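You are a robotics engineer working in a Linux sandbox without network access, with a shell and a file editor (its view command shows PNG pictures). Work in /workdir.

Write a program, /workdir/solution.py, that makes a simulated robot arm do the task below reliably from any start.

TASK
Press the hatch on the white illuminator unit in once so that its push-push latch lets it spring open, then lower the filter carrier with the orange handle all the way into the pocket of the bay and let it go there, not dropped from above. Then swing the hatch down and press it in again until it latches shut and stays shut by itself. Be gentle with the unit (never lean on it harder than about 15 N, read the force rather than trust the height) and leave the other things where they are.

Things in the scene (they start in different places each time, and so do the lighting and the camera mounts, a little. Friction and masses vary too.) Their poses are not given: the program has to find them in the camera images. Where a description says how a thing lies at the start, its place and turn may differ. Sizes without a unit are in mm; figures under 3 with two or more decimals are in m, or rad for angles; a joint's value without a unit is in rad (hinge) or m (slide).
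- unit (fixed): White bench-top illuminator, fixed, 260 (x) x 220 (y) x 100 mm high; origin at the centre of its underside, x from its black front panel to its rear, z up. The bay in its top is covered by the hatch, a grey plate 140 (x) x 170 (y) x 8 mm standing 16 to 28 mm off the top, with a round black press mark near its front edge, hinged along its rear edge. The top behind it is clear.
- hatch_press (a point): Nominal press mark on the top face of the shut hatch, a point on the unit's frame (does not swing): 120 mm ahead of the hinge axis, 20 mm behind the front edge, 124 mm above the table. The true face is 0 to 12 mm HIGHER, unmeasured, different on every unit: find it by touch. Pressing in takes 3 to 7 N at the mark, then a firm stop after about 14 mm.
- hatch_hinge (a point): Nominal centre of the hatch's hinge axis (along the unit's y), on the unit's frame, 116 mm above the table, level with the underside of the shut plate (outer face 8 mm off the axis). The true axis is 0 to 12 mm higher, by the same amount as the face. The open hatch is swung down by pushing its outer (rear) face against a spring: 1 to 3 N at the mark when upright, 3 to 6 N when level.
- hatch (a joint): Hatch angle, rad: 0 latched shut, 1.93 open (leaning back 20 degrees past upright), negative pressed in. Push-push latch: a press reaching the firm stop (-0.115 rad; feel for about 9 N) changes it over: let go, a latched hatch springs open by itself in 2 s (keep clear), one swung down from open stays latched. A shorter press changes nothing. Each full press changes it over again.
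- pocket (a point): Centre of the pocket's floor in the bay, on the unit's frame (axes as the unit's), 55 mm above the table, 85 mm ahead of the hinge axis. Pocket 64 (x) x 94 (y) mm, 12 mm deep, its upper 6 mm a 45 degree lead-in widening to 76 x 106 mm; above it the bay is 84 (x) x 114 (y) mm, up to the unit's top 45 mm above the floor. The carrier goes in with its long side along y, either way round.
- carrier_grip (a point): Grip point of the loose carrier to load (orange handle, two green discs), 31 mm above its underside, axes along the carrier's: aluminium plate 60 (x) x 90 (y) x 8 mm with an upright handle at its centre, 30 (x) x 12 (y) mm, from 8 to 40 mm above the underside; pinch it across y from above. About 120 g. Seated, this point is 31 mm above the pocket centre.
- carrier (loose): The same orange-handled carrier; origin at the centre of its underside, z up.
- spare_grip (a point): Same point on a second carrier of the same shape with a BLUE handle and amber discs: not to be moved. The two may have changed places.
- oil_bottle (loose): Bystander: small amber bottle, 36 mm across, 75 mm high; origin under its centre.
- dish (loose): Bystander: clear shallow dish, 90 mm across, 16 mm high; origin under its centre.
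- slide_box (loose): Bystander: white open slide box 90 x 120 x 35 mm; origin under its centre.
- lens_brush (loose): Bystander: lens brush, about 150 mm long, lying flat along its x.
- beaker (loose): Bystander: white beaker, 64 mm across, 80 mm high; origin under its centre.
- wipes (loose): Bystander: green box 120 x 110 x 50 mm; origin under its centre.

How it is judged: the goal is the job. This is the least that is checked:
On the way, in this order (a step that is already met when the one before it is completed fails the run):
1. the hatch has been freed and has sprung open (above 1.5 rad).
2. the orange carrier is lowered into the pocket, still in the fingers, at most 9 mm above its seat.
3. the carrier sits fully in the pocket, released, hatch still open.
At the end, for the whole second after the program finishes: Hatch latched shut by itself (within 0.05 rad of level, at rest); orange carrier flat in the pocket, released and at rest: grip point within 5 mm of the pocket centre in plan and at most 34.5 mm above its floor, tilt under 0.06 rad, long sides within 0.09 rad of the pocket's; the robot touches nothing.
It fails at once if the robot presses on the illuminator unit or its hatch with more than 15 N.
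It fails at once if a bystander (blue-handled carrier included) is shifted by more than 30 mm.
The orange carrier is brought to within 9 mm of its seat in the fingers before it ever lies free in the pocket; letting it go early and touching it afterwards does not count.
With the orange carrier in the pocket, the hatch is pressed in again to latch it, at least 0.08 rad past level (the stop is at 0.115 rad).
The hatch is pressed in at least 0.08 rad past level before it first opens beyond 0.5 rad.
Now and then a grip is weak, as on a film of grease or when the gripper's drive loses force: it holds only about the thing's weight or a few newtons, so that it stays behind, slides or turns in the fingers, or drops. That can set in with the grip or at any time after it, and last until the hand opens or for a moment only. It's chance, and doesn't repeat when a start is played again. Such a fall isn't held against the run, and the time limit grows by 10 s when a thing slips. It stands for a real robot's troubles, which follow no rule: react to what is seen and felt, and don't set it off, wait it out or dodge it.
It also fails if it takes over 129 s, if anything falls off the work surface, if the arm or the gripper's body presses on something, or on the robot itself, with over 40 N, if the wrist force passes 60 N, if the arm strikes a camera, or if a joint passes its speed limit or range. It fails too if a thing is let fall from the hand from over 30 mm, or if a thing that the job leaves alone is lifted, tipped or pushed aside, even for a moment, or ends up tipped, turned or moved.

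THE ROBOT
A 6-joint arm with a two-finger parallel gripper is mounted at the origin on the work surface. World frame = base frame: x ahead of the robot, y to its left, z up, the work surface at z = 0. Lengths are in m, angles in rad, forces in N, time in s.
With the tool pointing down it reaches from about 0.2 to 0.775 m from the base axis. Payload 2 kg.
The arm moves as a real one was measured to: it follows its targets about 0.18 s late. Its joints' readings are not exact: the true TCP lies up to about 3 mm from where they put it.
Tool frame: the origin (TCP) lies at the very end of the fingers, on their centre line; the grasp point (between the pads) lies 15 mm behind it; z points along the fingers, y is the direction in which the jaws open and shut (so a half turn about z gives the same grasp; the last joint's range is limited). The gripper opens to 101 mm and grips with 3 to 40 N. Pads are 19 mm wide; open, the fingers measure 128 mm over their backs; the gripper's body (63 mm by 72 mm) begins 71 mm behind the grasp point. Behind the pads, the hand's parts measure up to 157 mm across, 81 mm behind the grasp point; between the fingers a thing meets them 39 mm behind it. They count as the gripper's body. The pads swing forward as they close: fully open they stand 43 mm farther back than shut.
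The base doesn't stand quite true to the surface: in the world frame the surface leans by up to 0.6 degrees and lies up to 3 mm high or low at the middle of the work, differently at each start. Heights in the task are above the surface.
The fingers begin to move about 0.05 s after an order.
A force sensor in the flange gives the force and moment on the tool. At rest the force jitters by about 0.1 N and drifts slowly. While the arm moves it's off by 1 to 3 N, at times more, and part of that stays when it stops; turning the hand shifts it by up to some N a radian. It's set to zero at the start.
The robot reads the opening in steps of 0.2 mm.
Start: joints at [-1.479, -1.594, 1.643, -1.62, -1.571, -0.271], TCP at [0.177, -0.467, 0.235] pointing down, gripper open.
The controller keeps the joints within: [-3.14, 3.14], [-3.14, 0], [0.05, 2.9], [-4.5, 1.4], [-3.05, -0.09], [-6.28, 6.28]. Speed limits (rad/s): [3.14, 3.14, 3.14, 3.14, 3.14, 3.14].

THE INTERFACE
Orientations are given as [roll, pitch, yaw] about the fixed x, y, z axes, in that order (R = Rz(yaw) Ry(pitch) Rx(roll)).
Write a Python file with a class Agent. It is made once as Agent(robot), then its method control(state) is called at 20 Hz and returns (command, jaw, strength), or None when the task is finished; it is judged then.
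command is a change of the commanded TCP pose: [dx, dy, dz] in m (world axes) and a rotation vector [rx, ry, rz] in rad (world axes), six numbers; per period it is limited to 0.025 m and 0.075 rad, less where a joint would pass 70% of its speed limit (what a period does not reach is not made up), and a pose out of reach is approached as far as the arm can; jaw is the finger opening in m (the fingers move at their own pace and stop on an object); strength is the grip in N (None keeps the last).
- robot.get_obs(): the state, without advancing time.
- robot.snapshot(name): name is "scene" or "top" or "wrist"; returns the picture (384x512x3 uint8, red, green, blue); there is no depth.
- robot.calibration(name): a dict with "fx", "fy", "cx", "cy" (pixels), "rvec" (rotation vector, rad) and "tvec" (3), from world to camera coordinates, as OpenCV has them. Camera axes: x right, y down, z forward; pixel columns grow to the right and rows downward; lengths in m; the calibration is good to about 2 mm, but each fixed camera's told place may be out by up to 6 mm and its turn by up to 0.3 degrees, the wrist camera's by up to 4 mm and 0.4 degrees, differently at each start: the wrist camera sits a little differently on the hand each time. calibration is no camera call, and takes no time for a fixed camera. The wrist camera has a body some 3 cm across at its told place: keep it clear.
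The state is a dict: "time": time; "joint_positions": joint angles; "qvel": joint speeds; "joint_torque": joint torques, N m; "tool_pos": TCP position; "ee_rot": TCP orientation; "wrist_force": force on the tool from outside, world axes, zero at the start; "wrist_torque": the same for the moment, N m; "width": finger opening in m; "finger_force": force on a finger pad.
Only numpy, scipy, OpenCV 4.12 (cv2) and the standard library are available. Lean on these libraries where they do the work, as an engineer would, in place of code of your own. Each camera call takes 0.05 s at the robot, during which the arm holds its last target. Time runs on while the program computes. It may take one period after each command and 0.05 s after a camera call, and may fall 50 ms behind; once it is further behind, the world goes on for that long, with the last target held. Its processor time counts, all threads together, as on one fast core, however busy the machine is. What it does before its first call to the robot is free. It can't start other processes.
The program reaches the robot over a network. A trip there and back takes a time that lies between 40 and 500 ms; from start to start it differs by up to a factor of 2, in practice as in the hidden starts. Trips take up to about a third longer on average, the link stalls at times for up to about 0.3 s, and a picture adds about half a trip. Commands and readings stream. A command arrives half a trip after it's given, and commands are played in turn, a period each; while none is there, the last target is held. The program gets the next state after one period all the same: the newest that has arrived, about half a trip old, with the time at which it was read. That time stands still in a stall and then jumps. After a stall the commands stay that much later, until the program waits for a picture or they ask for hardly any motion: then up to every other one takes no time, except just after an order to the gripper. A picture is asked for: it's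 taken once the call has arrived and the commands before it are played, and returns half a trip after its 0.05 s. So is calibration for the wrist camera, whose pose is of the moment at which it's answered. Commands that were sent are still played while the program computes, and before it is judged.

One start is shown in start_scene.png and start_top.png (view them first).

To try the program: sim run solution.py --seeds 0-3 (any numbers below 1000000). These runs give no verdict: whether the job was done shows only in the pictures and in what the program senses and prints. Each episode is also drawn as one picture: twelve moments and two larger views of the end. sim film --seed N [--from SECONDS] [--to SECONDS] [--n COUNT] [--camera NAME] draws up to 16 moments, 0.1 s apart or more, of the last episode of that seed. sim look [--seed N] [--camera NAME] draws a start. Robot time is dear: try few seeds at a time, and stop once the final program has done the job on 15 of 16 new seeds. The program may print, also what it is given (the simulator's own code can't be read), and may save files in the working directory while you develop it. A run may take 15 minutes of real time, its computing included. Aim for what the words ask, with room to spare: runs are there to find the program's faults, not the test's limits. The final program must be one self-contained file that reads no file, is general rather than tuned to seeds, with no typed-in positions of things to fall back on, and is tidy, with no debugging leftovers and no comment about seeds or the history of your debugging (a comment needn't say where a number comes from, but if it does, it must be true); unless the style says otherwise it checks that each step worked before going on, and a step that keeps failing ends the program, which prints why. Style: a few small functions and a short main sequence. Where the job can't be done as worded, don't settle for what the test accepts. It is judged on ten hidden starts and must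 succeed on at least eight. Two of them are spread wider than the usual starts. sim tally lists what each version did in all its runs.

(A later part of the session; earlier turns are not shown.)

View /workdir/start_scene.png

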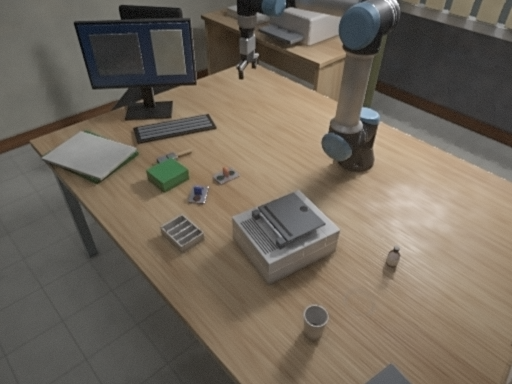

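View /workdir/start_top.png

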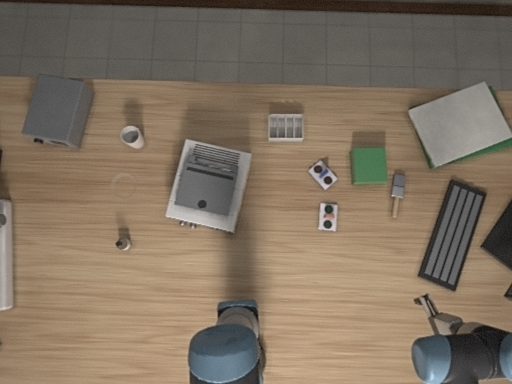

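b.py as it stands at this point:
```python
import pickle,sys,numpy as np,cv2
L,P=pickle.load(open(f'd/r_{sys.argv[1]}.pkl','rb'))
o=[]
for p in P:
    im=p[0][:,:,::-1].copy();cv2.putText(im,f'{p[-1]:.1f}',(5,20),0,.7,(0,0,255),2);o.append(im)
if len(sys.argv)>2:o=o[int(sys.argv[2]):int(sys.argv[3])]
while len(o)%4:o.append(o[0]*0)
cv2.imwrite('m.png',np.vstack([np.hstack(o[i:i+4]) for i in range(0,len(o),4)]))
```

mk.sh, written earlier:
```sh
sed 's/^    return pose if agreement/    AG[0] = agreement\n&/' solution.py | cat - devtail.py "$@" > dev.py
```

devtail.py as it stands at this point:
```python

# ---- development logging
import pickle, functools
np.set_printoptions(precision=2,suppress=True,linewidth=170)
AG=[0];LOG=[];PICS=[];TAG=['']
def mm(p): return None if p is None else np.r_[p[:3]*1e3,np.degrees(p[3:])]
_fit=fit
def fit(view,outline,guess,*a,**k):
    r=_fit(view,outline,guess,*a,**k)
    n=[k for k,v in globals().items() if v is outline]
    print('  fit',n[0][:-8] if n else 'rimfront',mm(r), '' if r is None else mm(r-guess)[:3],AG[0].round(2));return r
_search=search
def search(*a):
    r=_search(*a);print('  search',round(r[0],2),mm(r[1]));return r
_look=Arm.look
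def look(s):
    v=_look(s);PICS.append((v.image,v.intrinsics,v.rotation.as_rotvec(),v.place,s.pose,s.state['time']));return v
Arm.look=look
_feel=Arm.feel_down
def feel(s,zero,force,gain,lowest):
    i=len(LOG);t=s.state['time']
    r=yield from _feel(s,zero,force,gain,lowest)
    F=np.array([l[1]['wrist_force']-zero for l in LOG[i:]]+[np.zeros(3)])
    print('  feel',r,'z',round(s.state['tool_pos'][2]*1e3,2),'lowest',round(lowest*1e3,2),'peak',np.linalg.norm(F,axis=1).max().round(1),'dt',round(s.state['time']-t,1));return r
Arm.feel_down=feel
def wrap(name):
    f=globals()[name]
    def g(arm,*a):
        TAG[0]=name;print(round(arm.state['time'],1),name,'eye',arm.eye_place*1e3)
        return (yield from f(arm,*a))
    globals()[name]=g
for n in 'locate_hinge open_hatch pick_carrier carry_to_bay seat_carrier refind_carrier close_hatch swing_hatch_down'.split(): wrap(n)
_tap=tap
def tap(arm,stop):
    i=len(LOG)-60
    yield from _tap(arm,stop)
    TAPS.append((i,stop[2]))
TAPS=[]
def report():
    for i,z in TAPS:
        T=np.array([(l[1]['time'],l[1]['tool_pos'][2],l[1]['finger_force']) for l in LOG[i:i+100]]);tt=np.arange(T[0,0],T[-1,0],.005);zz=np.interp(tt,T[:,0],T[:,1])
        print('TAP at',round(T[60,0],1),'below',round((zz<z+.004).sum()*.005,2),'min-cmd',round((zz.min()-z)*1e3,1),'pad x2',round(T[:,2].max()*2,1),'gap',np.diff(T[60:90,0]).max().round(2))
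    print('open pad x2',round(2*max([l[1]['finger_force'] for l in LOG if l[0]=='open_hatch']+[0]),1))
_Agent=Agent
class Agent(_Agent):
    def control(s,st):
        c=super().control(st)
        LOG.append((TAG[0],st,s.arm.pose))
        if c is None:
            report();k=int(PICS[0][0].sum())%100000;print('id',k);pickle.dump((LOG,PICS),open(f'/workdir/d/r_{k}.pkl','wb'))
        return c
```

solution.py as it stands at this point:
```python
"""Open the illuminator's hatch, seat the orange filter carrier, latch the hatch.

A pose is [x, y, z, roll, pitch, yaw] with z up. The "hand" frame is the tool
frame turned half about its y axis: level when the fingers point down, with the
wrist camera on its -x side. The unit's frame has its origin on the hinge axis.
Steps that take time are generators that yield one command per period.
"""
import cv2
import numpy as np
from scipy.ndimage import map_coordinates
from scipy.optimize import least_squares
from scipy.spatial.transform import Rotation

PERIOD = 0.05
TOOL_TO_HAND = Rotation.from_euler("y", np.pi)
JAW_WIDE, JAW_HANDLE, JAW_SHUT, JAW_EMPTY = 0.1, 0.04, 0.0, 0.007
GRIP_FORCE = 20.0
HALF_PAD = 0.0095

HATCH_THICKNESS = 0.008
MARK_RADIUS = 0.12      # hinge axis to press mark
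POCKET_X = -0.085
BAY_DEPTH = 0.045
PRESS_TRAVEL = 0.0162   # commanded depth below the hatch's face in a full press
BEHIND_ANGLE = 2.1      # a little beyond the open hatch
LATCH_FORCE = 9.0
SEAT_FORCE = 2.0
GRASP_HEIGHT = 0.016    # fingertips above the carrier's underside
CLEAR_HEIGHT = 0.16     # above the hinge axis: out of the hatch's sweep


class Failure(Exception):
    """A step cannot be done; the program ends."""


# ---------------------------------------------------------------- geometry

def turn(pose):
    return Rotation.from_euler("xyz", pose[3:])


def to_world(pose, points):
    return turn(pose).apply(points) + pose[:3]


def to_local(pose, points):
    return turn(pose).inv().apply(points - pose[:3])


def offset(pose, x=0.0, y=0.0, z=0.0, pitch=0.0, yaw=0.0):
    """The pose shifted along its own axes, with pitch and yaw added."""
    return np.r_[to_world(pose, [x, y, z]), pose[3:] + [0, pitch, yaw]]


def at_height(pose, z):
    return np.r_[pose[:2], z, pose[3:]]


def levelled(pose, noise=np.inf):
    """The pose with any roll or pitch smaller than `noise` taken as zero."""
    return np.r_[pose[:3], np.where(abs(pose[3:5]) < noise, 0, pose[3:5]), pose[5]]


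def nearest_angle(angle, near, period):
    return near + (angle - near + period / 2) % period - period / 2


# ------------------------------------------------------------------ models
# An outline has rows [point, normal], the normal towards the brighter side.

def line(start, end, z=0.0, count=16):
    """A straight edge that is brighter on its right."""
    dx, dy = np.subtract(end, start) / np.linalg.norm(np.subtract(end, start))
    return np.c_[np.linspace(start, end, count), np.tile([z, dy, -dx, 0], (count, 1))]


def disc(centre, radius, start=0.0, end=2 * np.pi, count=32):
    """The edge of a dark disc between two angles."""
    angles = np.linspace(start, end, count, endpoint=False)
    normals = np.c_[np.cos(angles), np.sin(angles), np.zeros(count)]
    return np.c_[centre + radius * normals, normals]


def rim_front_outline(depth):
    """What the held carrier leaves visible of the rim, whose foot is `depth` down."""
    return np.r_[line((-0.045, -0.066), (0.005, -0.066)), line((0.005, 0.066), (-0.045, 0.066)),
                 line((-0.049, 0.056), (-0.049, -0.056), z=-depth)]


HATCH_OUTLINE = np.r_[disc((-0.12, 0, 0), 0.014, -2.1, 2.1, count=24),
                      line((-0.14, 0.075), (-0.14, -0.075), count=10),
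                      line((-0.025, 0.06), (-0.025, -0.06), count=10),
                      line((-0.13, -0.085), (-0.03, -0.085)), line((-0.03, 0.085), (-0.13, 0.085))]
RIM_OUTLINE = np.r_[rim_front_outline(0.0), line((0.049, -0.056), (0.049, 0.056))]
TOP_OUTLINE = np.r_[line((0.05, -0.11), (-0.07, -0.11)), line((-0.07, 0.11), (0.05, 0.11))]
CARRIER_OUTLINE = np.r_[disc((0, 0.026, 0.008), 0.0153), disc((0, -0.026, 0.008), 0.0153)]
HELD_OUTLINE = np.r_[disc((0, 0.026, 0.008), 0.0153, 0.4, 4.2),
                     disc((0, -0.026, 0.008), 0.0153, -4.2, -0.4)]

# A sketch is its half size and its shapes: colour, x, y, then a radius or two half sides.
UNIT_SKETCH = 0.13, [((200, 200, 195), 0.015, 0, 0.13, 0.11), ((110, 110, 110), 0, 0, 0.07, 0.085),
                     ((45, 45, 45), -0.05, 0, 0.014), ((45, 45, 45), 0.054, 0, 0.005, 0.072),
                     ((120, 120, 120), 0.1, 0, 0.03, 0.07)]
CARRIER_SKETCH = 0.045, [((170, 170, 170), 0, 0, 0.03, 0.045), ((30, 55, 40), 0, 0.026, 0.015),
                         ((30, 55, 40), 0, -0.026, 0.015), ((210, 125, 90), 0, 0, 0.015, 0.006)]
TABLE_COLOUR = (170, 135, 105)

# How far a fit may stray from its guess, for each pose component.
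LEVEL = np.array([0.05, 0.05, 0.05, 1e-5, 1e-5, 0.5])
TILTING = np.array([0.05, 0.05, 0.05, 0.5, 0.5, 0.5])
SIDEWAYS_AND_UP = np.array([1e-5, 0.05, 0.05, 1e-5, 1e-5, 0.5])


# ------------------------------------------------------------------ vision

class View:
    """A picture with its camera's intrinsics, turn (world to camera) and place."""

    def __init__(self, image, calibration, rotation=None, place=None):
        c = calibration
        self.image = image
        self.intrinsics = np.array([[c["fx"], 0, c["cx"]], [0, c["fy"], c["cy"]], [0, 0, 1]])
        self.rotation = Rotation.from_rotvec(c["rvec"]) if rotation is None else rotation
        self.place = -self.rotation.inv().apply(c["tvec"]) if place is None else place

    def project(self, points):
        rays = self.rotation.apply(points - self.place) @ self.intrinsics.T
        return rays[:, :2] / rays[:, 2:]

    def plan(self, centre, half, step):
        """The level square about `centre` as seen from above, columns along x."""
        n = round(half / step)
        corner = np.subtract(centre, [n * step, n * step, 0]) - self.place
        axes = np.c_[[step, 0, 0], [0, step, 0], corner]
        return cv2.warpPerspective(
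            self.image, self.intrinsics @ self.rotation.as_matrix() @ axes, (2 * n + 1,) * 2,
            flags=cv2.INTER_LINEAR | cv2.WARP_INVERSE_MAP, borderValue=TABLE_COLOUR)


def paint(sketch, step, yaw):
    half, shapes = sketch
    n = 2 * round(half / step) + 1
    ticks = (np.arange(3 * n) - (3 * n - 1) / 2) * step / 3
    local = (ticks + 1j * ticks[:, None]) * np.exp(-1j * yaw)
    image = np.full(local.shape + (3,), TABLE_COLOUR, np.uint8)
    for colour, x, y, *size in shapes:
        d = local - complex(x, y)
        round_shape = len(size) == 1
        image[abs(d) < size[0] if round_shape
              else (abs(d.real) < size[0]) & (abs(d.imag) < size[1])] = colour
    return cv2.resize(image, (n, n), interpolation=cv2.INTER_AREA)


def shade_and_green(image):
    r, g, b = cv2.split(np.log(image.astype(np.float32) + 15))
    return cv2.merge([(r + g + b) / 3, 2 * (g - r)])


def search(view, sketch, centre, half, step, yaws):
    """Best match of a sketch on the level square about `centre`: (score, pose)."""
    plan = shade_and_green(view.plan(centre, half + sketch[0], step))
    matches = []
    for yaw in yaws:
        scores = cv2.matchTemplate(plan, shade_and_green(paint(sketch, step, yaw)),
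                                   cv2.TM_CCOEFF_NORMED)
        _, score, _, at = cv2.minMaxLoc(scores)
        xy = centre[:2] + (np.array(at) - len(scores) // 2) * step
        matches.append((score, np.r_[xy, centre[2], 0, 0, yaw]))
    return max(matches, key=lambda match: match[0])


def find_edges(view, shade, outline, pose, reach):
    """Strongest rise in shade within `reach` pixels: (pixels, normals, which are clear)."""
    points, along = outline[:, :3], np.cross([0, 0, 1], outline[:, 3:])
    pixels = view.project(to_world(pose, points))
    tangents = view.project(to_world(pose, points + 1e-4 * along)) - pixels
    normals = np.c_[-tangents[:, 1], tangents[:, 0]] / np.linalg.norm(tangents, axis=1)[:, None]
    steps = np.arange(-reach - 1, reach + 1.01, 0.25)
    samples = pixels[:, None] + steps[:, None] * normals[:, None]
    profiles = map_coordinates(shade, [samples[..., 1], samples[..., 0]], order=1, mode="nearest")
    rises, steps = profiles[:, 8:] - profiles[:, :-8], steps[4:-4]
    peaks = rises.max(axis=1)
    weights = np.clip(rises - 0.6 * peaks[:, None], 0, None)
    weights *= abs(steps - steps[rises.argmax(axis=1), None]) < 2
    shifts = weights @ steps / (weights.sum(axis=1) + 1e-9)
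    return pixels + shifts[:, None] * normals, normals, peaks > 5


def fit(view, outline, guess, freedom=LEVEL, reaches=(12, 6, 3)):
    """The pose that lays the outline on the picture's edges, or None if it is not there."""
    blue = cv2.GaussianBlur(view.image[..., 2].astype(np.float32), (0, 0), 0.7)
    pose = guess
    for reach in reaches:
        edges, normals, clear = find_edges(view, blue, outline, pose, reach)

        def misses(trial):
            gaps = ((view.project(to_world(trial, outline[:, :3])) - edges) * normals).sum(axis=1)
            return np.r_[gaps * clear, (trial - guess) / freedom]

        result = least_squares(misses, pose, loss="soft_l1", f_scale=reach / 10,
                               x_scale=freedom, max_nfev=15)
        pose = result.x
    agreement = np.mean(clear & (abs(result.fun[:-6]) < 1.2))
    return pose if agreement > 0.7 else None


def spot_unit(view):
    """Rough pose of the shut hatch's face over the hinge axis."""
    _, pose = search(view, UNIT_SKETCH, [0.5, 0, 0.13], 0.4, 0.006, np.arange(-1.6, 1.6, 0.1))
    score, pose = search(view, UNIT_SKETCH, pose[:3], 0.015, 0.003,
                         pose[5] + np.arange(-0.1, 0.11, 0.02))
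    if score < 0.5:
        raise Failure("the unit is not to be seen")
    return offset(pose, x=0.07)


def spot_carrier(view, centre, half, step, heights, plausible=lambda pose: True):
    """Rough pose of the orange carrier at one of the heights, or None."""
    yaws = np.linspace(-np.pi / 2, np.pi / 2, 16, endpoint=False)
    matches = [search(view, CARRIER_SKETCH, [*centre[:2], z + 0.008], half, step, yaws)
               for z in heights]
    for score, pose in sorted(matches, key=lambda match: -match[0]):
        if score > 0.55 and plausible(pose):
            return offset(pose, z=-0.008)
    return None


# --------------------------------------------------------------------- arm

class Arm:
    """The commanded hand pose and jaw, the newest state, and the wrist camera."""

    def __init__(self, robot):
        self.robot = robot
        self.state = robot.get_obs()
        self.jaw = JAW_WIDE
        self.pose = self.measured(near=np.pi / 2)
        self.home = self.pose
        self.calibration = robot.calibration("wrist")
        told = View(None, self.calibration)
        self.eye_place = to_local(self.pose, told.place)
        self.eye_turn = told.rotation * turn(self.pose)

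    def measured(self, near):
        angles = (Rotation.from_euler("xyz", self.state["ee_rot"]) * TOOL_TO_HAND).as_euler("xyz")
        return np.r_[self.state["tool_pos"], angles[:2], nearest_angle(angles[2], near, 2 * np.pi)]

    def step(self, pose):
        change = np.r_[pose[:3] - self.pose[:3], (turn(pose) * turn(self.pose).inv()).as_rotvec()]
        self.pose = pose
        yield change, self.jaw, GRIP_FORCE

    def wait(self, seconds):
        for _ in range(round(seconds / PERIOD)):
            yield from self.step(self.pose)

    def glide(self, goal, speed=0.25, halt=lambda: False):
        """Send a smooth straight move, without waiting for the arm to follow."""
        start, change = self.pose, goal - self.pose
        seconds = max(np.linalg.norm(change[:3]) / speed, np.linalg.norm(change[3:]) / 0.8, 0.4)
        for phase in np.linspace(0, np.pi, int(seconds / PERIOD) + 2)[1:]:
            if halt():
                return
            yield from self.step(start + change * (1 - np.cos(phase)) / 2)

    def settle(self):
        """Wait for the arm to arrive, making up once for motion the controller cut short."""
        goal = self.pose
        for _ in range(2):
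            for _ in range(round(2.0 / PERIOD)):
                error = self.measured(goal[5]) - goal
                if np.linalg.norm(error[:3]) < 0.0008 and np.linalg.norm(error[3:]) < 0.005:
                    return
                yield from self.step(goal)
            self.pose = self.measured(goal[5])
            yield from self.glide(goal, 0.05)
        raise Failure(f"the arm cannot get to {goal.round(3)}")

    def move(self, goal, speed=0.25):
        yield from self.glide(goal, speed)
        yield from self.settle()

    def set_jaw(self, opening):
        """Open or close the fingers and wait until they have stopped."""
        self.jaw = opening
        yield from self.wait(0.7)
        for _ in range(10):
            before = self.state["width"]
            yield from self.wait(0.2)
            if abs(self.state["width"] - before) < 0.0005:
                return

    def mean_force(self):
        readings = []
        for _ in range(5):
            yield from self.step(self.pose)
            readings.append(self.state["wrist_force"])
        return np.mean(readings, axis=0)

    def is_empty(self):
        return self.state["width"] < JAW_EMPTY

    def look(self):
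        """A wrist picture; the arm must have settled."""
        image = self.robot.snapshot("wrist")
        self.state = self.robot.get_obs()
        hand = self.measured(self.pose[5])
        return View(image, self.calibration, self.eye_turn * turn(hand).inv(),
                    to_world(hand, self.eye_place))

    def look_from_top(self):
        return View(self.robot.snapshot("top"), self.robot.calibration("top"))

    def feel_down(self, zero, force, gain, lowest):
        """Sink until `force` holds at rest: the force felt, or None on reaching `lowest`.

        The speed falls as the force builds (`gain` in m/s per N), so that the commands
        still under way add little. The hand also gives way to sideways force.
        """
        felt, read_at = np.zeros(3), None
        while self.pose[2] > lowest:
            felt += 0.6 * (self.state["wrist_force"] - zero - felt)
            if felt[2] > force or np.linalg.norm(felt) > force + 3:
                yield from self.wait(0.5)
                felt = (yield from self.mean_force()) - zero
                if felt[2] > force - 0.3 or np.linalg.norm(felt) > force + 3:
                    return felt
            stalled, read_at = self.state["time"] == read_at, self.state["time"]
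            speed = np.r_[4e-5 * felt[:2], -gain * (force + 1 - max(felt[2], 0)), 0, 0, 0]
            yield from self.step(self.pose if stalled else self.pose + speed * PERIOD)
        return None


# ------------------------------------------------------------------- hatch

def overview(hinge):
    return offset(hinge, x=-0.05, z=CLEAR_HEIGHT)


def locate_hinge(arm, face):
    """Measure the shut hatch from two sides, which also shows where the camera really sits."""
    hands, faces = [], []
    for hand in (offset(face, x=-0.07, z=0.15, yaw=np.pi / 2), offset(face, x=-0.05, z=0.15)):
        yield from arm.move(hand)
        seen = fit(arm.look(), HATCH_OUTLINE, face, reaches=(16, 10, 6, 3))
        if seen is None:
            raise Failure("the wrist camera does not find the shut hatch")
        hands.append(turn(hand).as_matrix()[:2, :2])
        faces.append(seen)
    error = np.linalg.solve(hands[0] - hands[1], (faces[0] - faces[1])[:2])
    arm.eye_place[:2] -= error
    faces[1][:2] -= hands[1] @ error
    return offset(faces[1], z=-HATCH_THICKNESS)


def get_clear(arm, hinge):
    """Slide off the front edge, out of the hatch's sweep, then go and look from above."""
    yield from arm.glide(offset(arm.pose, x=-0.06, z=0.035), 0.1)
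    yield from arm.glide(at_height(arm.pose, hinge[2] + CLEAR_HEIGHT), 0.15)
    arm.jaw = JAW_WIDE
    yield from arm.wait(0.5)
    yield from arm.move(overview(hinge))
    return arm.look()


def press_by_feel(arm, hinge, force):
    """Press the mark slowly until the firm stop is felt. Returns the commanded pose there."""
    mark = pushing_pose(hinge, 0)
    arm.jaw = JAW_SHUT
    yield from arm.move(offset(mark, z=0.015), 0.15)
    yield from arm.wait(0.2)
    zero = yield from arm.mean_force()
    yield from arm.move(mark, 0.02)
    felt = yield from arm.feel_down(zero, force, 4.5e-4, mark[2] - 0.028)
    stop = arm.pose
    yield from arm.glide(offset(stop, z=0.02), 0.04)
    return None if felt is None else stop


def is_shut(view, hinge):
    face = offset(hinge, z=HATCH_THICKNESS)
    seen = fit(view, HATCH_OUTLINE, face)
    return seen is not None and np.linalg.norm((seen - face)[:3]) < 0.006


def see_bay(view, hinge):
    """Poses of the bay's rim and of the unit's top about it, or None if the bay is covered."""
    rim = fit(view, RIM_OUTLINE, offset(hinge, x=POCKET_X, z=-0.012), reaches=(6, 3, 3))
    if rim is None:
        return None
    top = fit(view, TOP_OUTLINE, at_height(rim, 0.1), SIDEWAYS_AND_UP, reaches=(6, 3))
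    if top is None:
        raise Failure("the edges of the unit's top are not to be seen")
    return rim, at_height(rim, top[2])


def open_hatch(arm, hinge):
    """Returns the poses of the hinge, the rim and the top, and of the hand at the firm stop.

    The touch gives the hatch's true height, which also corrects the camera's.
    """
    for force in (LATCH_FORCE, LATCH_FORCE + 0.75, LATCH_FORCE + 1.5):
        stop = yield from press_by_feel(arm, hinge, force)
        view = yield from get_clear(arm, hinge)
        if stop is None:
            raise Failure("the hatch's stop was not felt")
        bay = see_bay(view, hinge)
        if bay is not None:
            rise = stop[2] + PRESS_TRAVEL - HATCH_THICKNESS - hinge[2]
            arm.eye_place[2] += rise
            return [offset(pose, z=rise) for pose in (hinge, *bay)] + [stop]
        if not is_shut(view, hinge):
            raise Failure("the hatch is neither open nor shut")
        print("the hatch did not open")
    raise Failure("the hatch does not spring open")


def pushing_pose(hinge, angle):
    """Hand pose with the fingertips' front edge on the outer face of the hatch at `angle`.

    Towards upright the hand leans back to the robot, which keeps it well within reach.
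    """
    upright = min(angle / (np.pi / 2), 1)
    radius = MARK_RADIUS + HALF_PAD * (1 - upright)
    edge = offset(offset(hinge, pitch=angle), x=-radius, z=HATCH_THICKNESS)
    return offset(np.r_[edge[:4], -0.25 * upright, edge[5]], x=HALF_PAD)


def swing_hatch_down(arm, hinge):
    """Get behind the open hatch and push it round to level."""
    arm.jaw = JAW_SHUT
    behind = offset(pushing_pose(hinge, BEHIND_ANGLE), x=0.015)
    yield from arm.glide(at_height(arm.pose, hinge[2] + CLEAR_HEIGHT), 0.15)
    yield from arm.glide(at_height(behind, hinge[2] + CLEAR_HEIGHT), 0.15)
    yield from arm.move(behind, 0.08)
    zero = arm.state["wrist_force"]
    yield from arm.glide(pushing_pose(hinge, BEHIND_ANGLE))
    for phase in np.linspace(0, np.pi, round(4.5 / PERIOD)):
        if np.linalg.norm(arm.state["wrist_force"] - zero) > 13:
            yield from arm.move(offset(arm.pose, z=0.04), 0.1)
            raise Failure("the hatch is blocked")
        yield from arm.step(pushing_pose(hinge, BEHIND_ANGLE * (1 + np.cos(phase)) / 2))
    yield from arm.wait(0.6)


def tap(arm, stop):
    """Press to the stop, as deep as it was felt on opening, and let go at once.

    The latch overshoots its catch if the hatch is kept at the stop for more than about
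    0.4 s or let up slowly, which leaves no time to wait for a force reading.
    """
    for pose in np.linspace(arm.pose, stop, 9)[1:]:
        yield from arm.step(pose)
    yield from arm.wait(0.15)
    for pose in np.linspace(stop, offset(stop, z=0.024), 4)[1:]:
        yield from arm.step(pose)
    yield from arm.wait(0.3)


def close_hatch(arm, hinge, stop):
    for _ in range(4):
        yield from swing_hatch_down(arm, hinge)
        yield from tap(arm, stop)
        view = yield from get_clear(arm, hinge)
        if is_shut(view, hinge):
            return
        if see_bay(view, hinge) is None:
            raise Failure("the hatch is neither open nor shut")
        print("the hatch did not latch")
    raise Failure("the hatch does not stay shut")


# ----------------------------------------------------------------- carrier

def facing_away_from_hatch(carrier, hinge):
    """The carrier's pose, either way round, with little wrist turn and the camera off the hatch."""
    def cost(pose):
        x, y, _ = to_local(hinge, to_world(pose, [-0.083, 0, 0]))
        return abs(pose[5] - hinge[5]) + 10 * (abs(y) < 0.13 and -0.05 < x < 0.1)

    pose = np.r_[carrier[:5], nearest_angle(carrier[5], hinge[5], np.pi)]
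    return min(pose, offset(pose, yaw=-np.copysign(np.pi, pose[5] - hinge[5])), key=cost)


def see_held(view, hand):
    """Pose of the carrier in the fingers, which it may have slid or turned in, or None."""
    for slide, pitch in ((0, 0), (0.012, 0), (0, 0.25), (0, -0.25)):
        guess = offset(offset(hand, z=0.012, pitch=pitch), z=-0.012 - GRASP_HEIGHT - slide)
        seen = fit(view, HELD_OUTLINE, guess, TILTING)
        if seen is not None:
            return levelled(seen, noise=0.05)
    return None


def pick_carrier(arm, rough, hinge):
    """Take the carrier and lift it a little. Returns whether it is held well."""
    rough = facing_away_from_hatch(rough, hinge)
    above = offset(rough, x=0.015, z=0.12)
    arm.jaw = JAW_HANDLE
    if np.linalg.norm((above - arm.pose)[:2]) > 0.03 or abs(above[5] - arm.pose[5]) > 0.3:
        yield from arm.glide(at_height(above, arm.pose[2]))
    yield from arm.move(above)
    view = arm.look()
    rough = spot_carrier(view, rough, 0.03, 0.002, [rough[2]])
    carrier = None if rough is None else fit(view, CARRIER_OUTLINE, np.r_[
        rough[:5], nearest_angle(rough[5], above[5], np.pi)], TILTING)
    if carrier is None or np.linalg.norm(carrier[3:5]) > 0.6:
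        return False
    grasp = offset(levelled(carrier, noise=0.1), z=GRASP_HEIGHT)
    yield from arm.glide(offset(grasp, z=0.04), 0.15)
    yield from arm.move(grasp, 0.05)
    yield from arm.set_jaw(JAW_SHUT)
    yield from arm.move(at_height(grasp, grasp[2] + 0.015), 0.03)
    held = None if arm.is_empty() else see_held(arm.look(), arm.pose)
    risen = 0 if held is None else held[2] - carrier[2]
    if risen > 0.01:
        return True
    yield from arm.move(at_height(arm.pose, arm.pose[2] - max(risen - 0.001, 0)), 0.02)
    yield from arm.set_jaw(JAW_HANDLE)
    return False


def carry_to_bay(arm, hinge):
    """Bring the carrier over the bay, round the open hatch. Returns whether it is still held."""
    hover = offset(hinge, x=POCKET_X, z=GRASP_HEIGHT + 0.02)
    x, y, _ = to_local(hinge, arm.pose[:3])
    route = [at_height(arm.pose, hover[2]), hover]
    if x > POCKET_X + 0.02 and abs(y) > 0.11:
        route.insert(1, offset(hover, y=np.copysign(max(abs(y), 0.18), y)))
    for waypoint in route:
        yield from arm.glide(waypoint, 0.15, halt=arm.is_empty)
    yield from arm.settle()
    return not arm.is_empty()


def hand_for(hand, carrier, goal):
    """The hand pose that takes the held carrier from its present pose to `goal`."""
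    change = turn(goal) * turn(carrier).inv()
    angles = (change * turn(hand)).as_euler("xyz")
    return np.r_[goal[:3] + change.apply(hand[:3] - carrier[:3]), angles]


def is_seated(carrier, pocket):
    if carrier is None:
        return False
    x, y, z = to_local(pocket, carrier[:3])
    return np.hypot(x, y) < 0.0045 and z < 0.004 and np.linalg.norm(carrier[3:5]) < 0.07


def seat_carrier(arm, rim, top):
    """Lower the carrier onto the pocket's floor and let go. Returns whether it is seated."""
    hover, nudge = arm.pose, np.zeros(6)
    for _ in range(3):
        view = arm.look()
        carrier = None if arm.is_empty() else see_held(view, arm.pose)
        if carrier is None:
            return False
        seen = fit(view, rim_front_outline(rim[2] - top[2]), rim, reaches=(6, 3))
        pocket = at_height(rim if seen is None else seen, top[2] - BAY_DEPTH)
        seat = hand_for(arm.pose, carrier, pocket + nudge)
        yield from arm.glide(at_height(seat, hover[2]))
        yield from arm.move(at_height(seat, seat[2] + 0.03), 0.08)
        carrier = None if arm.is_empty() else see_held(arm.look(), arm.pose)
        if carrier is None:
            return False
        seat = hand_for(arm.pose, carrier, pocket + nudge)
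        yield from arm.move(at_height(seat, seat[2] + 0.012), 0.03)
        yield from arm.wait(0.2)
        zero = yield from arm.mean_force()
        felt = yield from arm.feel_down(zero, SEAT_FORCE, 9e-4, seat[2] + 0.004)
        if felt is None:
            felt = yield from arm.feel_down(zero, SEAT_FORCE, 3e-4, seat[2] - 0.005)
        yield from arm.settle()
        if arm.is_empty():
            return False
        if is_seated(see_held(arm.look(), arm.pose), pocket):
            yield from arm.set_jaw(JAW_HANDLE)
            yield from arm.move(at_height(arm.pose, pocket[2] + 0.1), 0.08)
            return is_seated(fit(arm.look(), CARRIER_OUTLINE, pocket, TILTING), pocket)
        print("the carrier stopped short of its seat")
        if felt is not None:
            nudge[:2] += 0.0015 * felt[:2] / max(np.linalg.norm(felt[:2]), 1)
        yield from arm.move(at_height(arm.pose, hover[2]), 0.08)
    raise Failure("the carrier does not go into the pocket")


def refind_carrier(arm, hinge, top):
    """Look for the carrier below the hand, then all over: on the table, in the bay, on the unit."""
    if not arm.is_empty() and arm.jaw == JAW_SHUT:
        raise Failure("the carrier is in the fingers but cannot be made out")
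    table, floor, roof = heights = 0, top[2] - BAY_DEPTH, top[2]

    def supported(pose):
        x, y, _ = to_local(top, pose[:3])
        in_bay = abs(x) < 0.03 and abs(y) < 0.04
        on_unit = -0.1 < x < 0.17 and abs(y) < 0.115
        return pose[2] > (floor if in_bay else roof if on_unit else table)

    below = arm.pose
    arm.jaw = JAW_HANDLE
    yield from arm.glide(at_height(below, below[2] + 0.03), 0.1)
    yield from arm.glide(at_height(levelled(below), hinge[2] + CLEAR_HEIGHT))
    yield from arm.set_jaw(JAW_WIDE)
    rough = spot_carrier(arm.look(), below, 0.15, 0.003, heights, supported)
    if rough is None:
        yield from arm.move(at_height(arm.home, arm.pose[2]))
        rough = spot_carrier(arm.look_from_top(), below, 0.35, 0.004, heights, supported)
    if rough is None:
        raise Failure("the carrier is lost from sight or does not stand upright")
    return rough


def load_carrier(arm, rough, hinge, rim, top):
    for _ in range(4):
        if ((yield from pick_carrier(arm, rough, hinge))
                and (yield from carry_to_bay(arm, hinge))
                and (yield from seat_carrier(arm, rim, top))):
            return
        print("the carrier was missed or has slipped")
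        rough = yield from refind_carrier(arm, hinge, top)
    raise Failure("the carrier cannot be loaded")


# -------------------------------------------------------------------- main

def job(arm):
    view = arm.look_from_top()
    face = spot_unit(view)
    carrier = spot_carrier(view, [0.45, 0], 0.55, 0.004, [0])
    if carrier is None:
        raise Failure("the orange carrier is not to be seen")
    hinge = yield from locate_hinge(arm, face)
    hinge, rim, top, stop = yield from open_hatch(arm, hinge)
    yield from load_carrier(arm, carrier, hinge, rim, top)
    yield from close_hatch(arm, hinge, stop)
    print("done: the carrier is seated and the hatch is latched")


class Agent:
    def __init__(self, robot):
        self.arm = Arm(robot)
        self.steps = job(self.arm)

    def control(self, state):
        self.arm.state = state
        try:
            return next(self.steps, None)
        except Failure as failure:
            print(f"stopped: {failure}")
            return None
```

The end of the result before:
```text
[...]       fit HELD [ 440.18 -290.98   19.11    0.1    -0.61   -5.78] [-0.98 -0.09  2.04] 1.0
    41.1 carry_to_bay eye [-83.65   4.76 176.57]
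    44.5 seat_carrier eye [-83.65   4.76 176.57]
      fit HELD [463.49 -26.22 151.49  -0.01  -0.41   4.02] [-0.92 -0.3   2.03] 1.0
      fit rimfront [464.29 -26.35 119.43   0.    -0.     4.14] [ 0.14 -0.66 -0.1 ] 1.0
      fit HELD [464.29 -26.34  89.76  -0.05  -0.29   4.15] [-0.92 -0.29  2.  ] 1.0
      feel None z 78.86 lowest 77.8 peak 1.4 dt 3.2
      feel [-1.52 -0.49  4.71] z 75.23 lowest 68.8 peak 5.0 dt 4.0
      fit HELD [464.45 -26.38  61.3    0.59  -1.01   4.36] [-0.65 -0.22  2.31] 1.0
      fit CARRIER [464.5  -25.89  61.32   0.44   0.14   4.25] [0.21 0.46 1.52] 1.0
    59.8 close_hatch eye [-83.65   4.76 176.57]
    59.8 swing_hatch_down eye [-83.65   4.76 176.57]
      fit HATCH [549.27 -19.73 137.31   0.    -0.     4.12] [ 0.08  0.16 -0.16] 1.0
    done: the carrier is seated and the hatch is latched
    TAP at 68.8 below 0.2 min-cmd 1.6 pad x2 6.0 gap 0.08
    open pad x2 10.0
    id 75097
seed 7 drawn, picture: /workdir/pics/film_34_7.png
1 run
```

```bash
cd /workdir; python3 b.py 14963; cp m.png m2.png; python3 b.py 11250; python3 -c "
import cv2,numpy as np
a=cv2.imread('m.png');b=cv2.imread('m2.png');a[384:,1536:]=b[:,:512];cv2.imwrite('m.png',a)"
```

View /workdir/m.png

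View /workdir/pics/film_33_6.png

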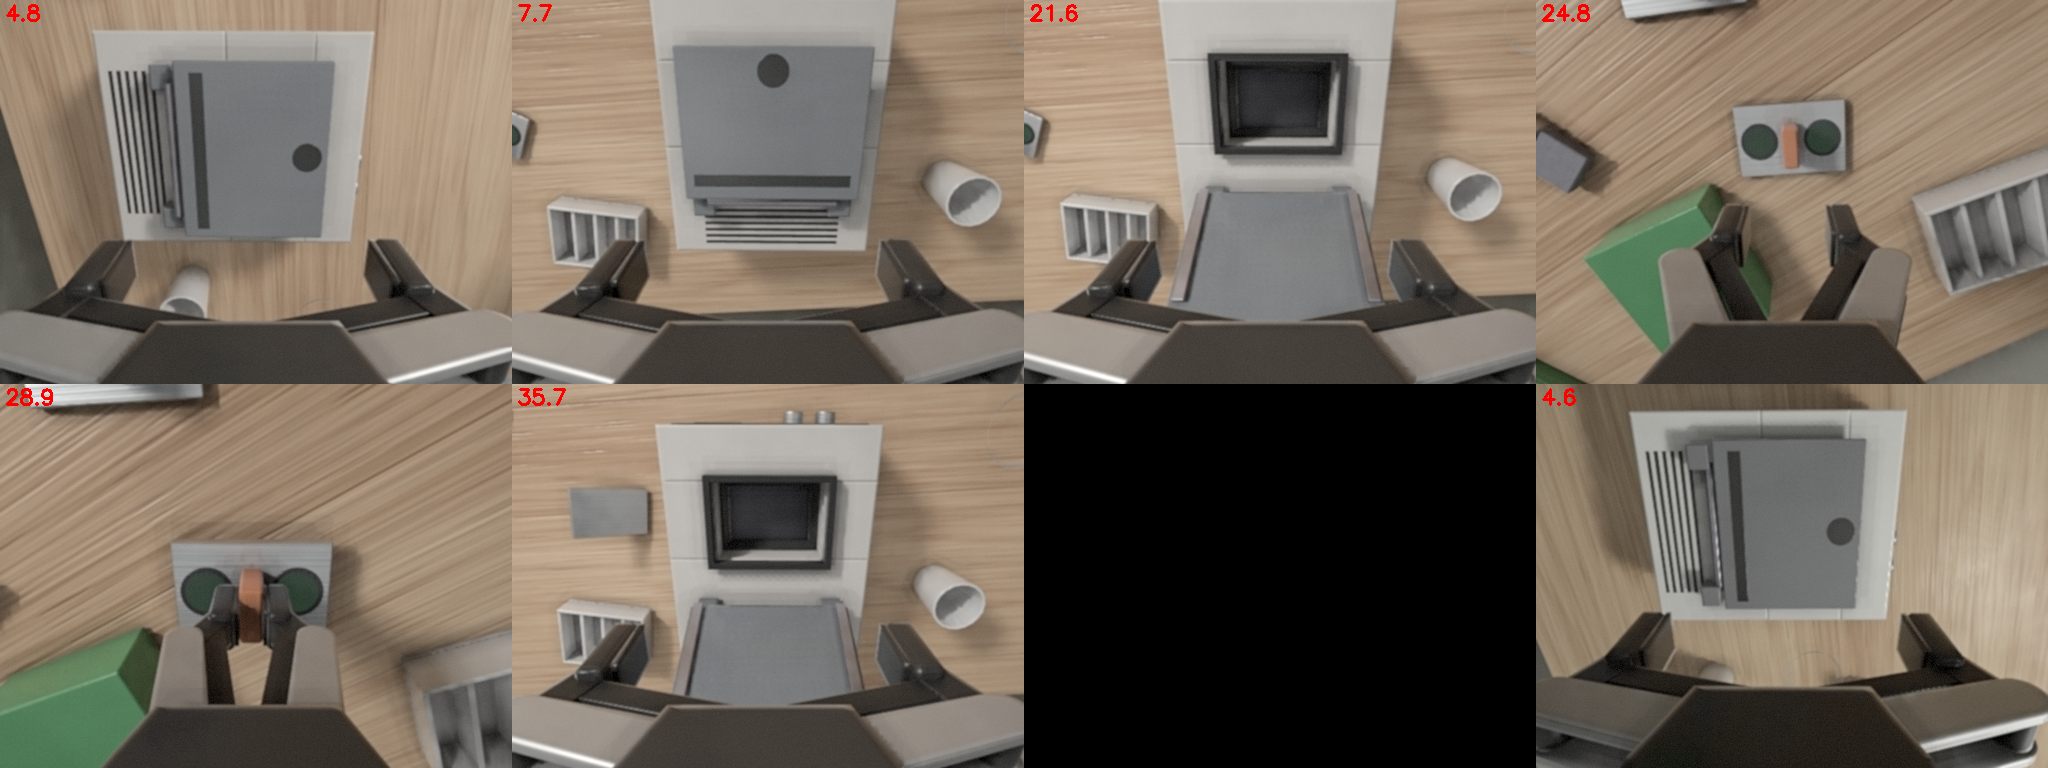

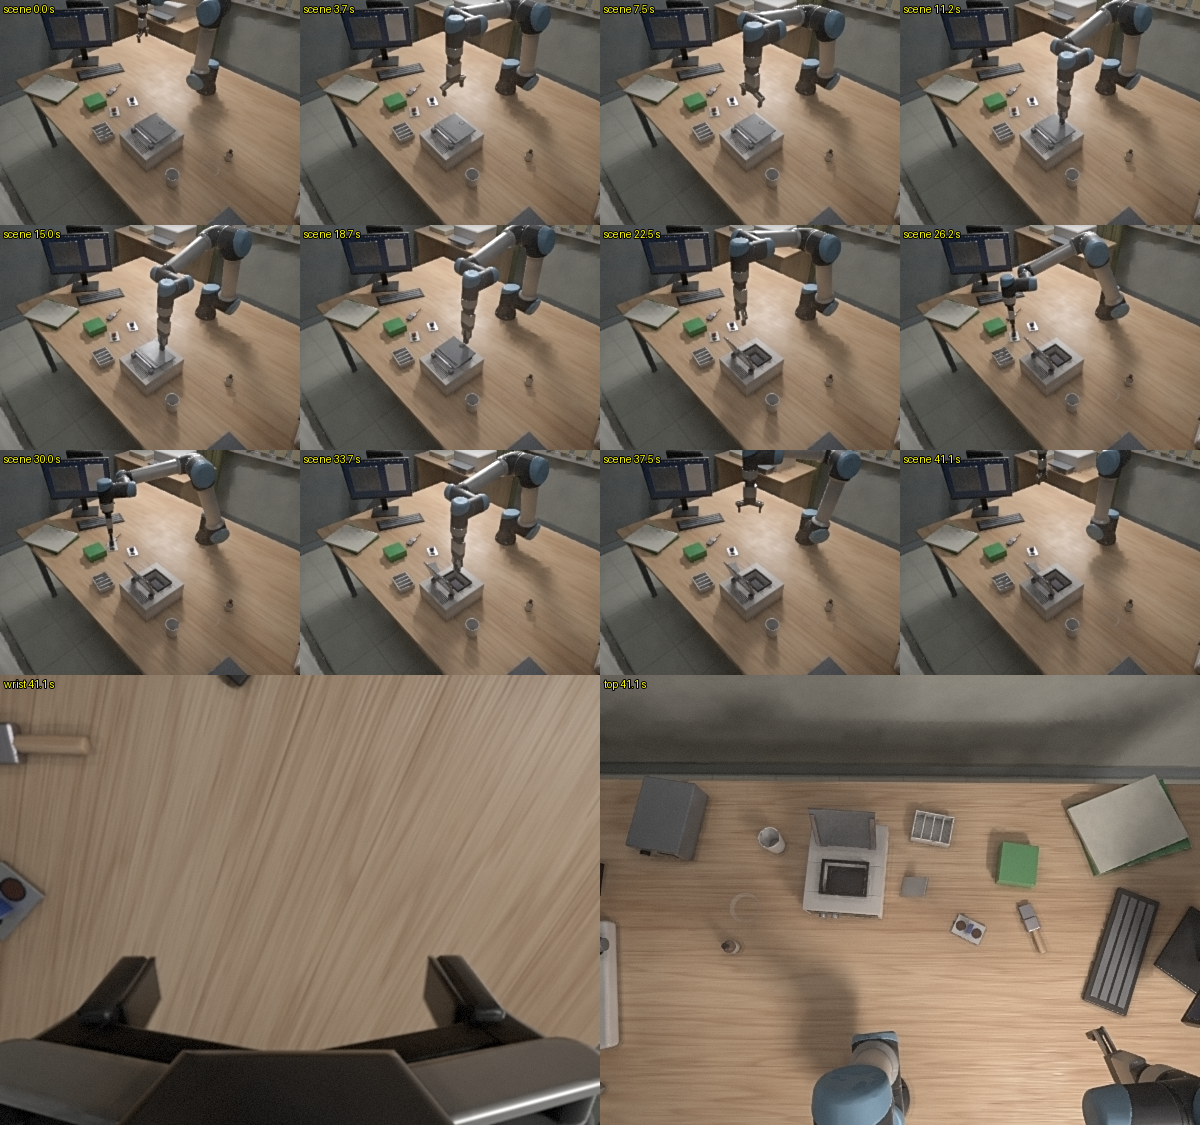

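```bash
cd /workdir; python3 - <<'E'
s=open('solution.py').read()
def rep(a,b):
    global s
    assert s.count(a)==1,a
    s=s.replace(a,b)
a=s.index("def spot_unit");b=s.index("def spot_carrier")
s=s[:a]+'''def spot_hatch(view, centre, half, step, yaws):
    """Rough pose of the middle of the shut hatch's face."""
    score, pose = search(view, UNIT_SKETCH, centre, half, step, yaws)
    if score < 0.45:
        raise Failure("the unit with its hatch shut is not to be seen")
    return pose


def see_hatch(view, middle):
    """Pose of the shut hatch's face over the hinge axis, given roughly where its middle is."""
    middle = spot_hatch(view, middle[:3], 0.027, 0.003, middle[5] + np.linspace(-0.1, 0.1, 9))
    face = fit(view, HATCH_OUTLINE, offset(middle, x=HATCH_LENGTH / 2), reaches=(8, 5, 3))
    if face is None:
        raise Failure("the shut hatch's edges cannot be made out")
    return face


'''+s[b:]
rep("HATCH_THICKNESS = 0.008","HATCH_LENGTH, HATCH_THICKNESS = 0.14, 0.008")
rep("def locate_hinge(arm, face):","def locate_hinge(arm, middle):")
rep('''(offset(face, x=-0.07, z=0.15, yaw=np.pi / 2), offset(face, x=-0.05, z=0.15)):
        yield from arm.move(hand)
        seen = fit(arm.look(), HATCH_OUTLINE, face, reaches=(16, 10, 6, 3))
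        if seen is None:
            raise Failure("the wrist camera does not find the shut hatch")
''','''(offset(middle, z=0.15, yaw=np.pi / 2), offset(middle, x=0.01, z=0.15)):
        yield from arm.move(hand)
''')
rep("faces.append(seen)","faces.append(see_hatch(arm.look(), middle))")
rep("    face = spot_unit(view)\n","    hatch = spot_hatch(view, [0.5, 0, 0.13], 0.4, 0.006, np.arange(-1.6, 1.6, 0.08))\n")
rep("locate_hinge(arm, face)","locate_hinge(arm, hatch)")
rep("seen = fit(view, HATCH_OUTLINE, face)","seen = fit(view, HATCH_OUTLINE, face, reaches=(6, 3))")
rep('''        return pose[2] > (floor if in_bay else roof if on_unit else table)''','''        support = pose[2] - 0.008
        return np.isclose(support, roof if on_unit else table) or in_bay and np.isclose(support, floor)''')
rep("below, 0.15, 0.003,","below, 0.24, 0.004,")
open('solution.py','w').write(s)
E
sh mk.sh; cat > g.py <<'E'
import pickle,glob
from dev import *
import dev
def V(p):
    K=p[1];return View(p[0],dict(fx=K[0,0],fy=K[1,1],cx=K[0,2],cy=K[1,2]),Rotation.from_rotvec(p[2]),p[3])
for k in (14963,11250,75097,37664,60783,51569,27757,67324):
    L,P=pickle.load(open(f'd/r_{k}.pkl','rb'));print(k)
    mid=offset(P[0][4],z=-.15,yaw=-np.pi/2)
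    for p in P[:2]:
        v=V(p);f=see_hatch(v,mid)
        fit(v,HATCH_OUTLINE,f,np.array([.05,.05,.05,.1,.1,.5]),(3,3))
        if k in (11250,):
            sh=cv2.GaussianBlur(v.image[...,2].astype(np.float32),(0,0),.7)
            e,n,c=find_edges(v,sh,HATCH_OUTLINE,f,3)
            print(((e-v.project(to_world(f,HATCH_OUTLINE[:,:3])))*n).sum(1).round(1))
E
python3 g.py
```

```text
14963
  search 0.64 [533.   123.   130.     0.     0.    -6.88]
  fit HATCH [605.22 112.86 127.47  -0.    -0.    -7.93] [ 2.72 -1.76 -2.53] 0.8
  fit HATCH [604.84 112.67 131.82  -0.56  -2.8   -8.23] [-0.38 -0.19  4.35] 0.79
11250
  search 0.64 [623.   114.   130.     0.     0.    -4.87]
  fit HATCH [692.81 110.03 140.84   0.    -0.    -3.9 ] [ 0.06  1.97 10.84] 0.82
  fit HATCH [692.73 110.03 141.8    0.51  -0.75  -3.92] [-0.07  0.01  0.96] 0.83
[-1.2 -1.1 -0.8 -0.5 -0.5 -0.4 -0.3 -0.4 -0.3 -0.3 -0.2 -0.3 -0.2 -0.3 -0.1 -0.  -0.3 -0.2 -0.1 -0.1 -0.1 -0.  -0.   0.  -0.2 -0.5 -0.7 -0.7 -0.6 -1.1 -0.9 -1.2 -1.
 -1.5  0.2  0.2  0.1  0.   0.1  0.2  0.   0.1  0.2  0.1  0.4  0.5  0.3  0.2  0.3  0.2  0.2  0.1  0.2  0.3 -0.   0.  -0.1 -0.2 -0.1  0.1  0.5  0.6  0.   0.   0.   0.
  0.   0.   0.   0.   1.2  0.4  0.2  0.1  0.1  0. ]
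  search 0.66 [623.   114.   130.     0.     0.    -3.44]
  fit HATCH [693.15 110.6  140.79   0.     0.    -3.62] [ 0.28  0.8  10.79] 0.84
  fit HATCH [693.12 110.35 140.45   0.73   0.32  -3.65] [-0.03 -0.25 -0.34] 0.84
[-0.3 -0.1 -0.1 -0.1  0.   0.   0.1 -0.   0.   0.  -0.1 -0.  -0.1 -0.1 -0.1 -0.3 -0.3 -0.3 -0.3 -0.4 -0.4 -0.6 -0.5 -0.4 -0.5 -0.2 -0.2 -0.2 -0.2 -0.2 -0.4 -0.1 -0.4
 -0.  -0.1 -0.1 -0.1  0.2  0.3  0.3  0.4  0.5  0.5  0.4 -0.1 -0.1  0.   0.   0.1  0.   0.1  0.3  0.2 -0.1  0.2  0.1 -0.1 -0.  -0.  -0.1  1.4  2.3  2.   1.7  1.   1.6
  2.1  2.1  2.   2.1  2.3  2.6  0.6  0.3  0.2  0.2]
75097
  search 0.74 [479.   -24.   130.     0.     0.     3.44]
  fit HATCH [550.29 -19.34 135.23   0.    -0.     3.95] [1.42 0.46 5.23] 0.96
  fit HATCH [550.28 -19.38 135.47   0.02  -0.19   3.91] [-0.01 -0.04  0.24] 0.96
  search 0.76 [479.   -27.   130.     0.     0.     4.87]
  fit HATCH [549.75 -21.   134.13   0.    -0.     4.06] [1.   0.06 4.13] 0.97
  fit HATCH [549.62 -21.4  135.35   1.02  -0.89   4.02] [-0.14 -0.41  1.22] 0.97
37664
  search 0.68 [536.    48.   130.     0.     0.    -4.58]
  fit HATCH [606.59  43.02 125.29  -0.    -0.    -4.1 ] [ 0.81  0.61 -4.71] 0.95
  fit HATCH [606.47  42.98 126.33  -0.55  -0.21  -4.12] [-0.12 -0.04  1.05] 0.93
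  search 0.69 [533.    48.   130.     0.     0.    -3.15]
  fit HATCH [605.49  43.04 125.72   0.     0.    -3.82] [ 2.6  -1.11 -4.28] 0.91
  fit HATCH [605.5   42.9  125.56   0.29   0.1   -3.86] [ 0.01 -0.14 -0.15] 0.91
60783
  search 0.7 [530.   129.   130.     0.     0.    -6.88]
  fit HATCH [602.44 120.4  129.44   0.    -0.    -7.26] [ 2.94 -0.22 -0.56] 0.95
  fit HATCH [602.29 120.23 130.84  -0.05  -0.97  -7.42] [-0.15 -0.17  1.4 ] 0.95
  search 0.73 [530.   129.   130.     0.     0.    -6.88]
  fit HATCH [601.34 120.18 129.24   0.    -0.    -7.12] [ 1.85 -0.44 -0.76] 0.96
  fit HATCH [601.16 120.18 130.59   0.06  -1.01  -7.12] [-0.19  0.    1.35] 0.93
51569
  search 0.73 [503.    66.   130.     0.     0.   -12.61]
  fit HATCH [572.85  52.16 130.14  -0.     0.   -12.21] [1.54 1.44 0.14] 0.96
  fit HATCH [572.92  52.23 129.65  -0.35   0.63 -12.13] [ 0.07  0.06 -0.48] 0.95
  search 0.71 [506.    66.   130.     0.     0.   -11.17]
  fit HATCH [576.2   50.16 130.28   0.    -0.   -11.88] [ 1.53 -2.28  0.28] 0.93
  fit HATCH [576.06  49.82 130.71   0.91  -0.28 -11.93] [-0.14 -0.33  0.43] 0.93
27757
  search 0.64 [542.    96.   130.     0.     0.     8.88]
  fit HATCH [613.35 108.47 130.4   -0.    -0.     9.28] [2.19 1.66 0.4 ] 0.96
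  fit HATCH [613.33 108.47 130.83  -0.21  -0.16   9.27] [-0.02 -0.    0.43] 0.95
  search 0.65 [542.    93.   130.     0.     0.     8.88]
  fit HATCH [612.16 103.21 130.1   -0.    -0.     9.44] [ 1.  -0.6  0.1] 0.82
  fit HATCH [612.02 103.46 130.61  -1.64   0.5    9.46] [-0.14  0.25  0.51] 0.87
67324
  search 0.74 [620.   -15.   130.     0.     0.    -3.44]
  fit HATCH [690.85 -19.11 138.78   0.    -0.    -3.37] [0.97 0.09 8.78] 0.97
  fit HATCH [690.79 -19.21 139.41   0.09  -0.54  -3.46] [-0.06 -0.1   0.63] 0.97
  search 0.7 [623.   -18.   130.     0.     0.    -3.44]
  fit HATCH [692.69 -20.73 138.93   0.    -0.    -2.96] [-0.18  1.47  8.93] 1.0
  fit HATCH [692.44 -20.77 140.53   0.35  -1.15  -2.92] [-0.25 -0.04  1.6 ] 0.99
```

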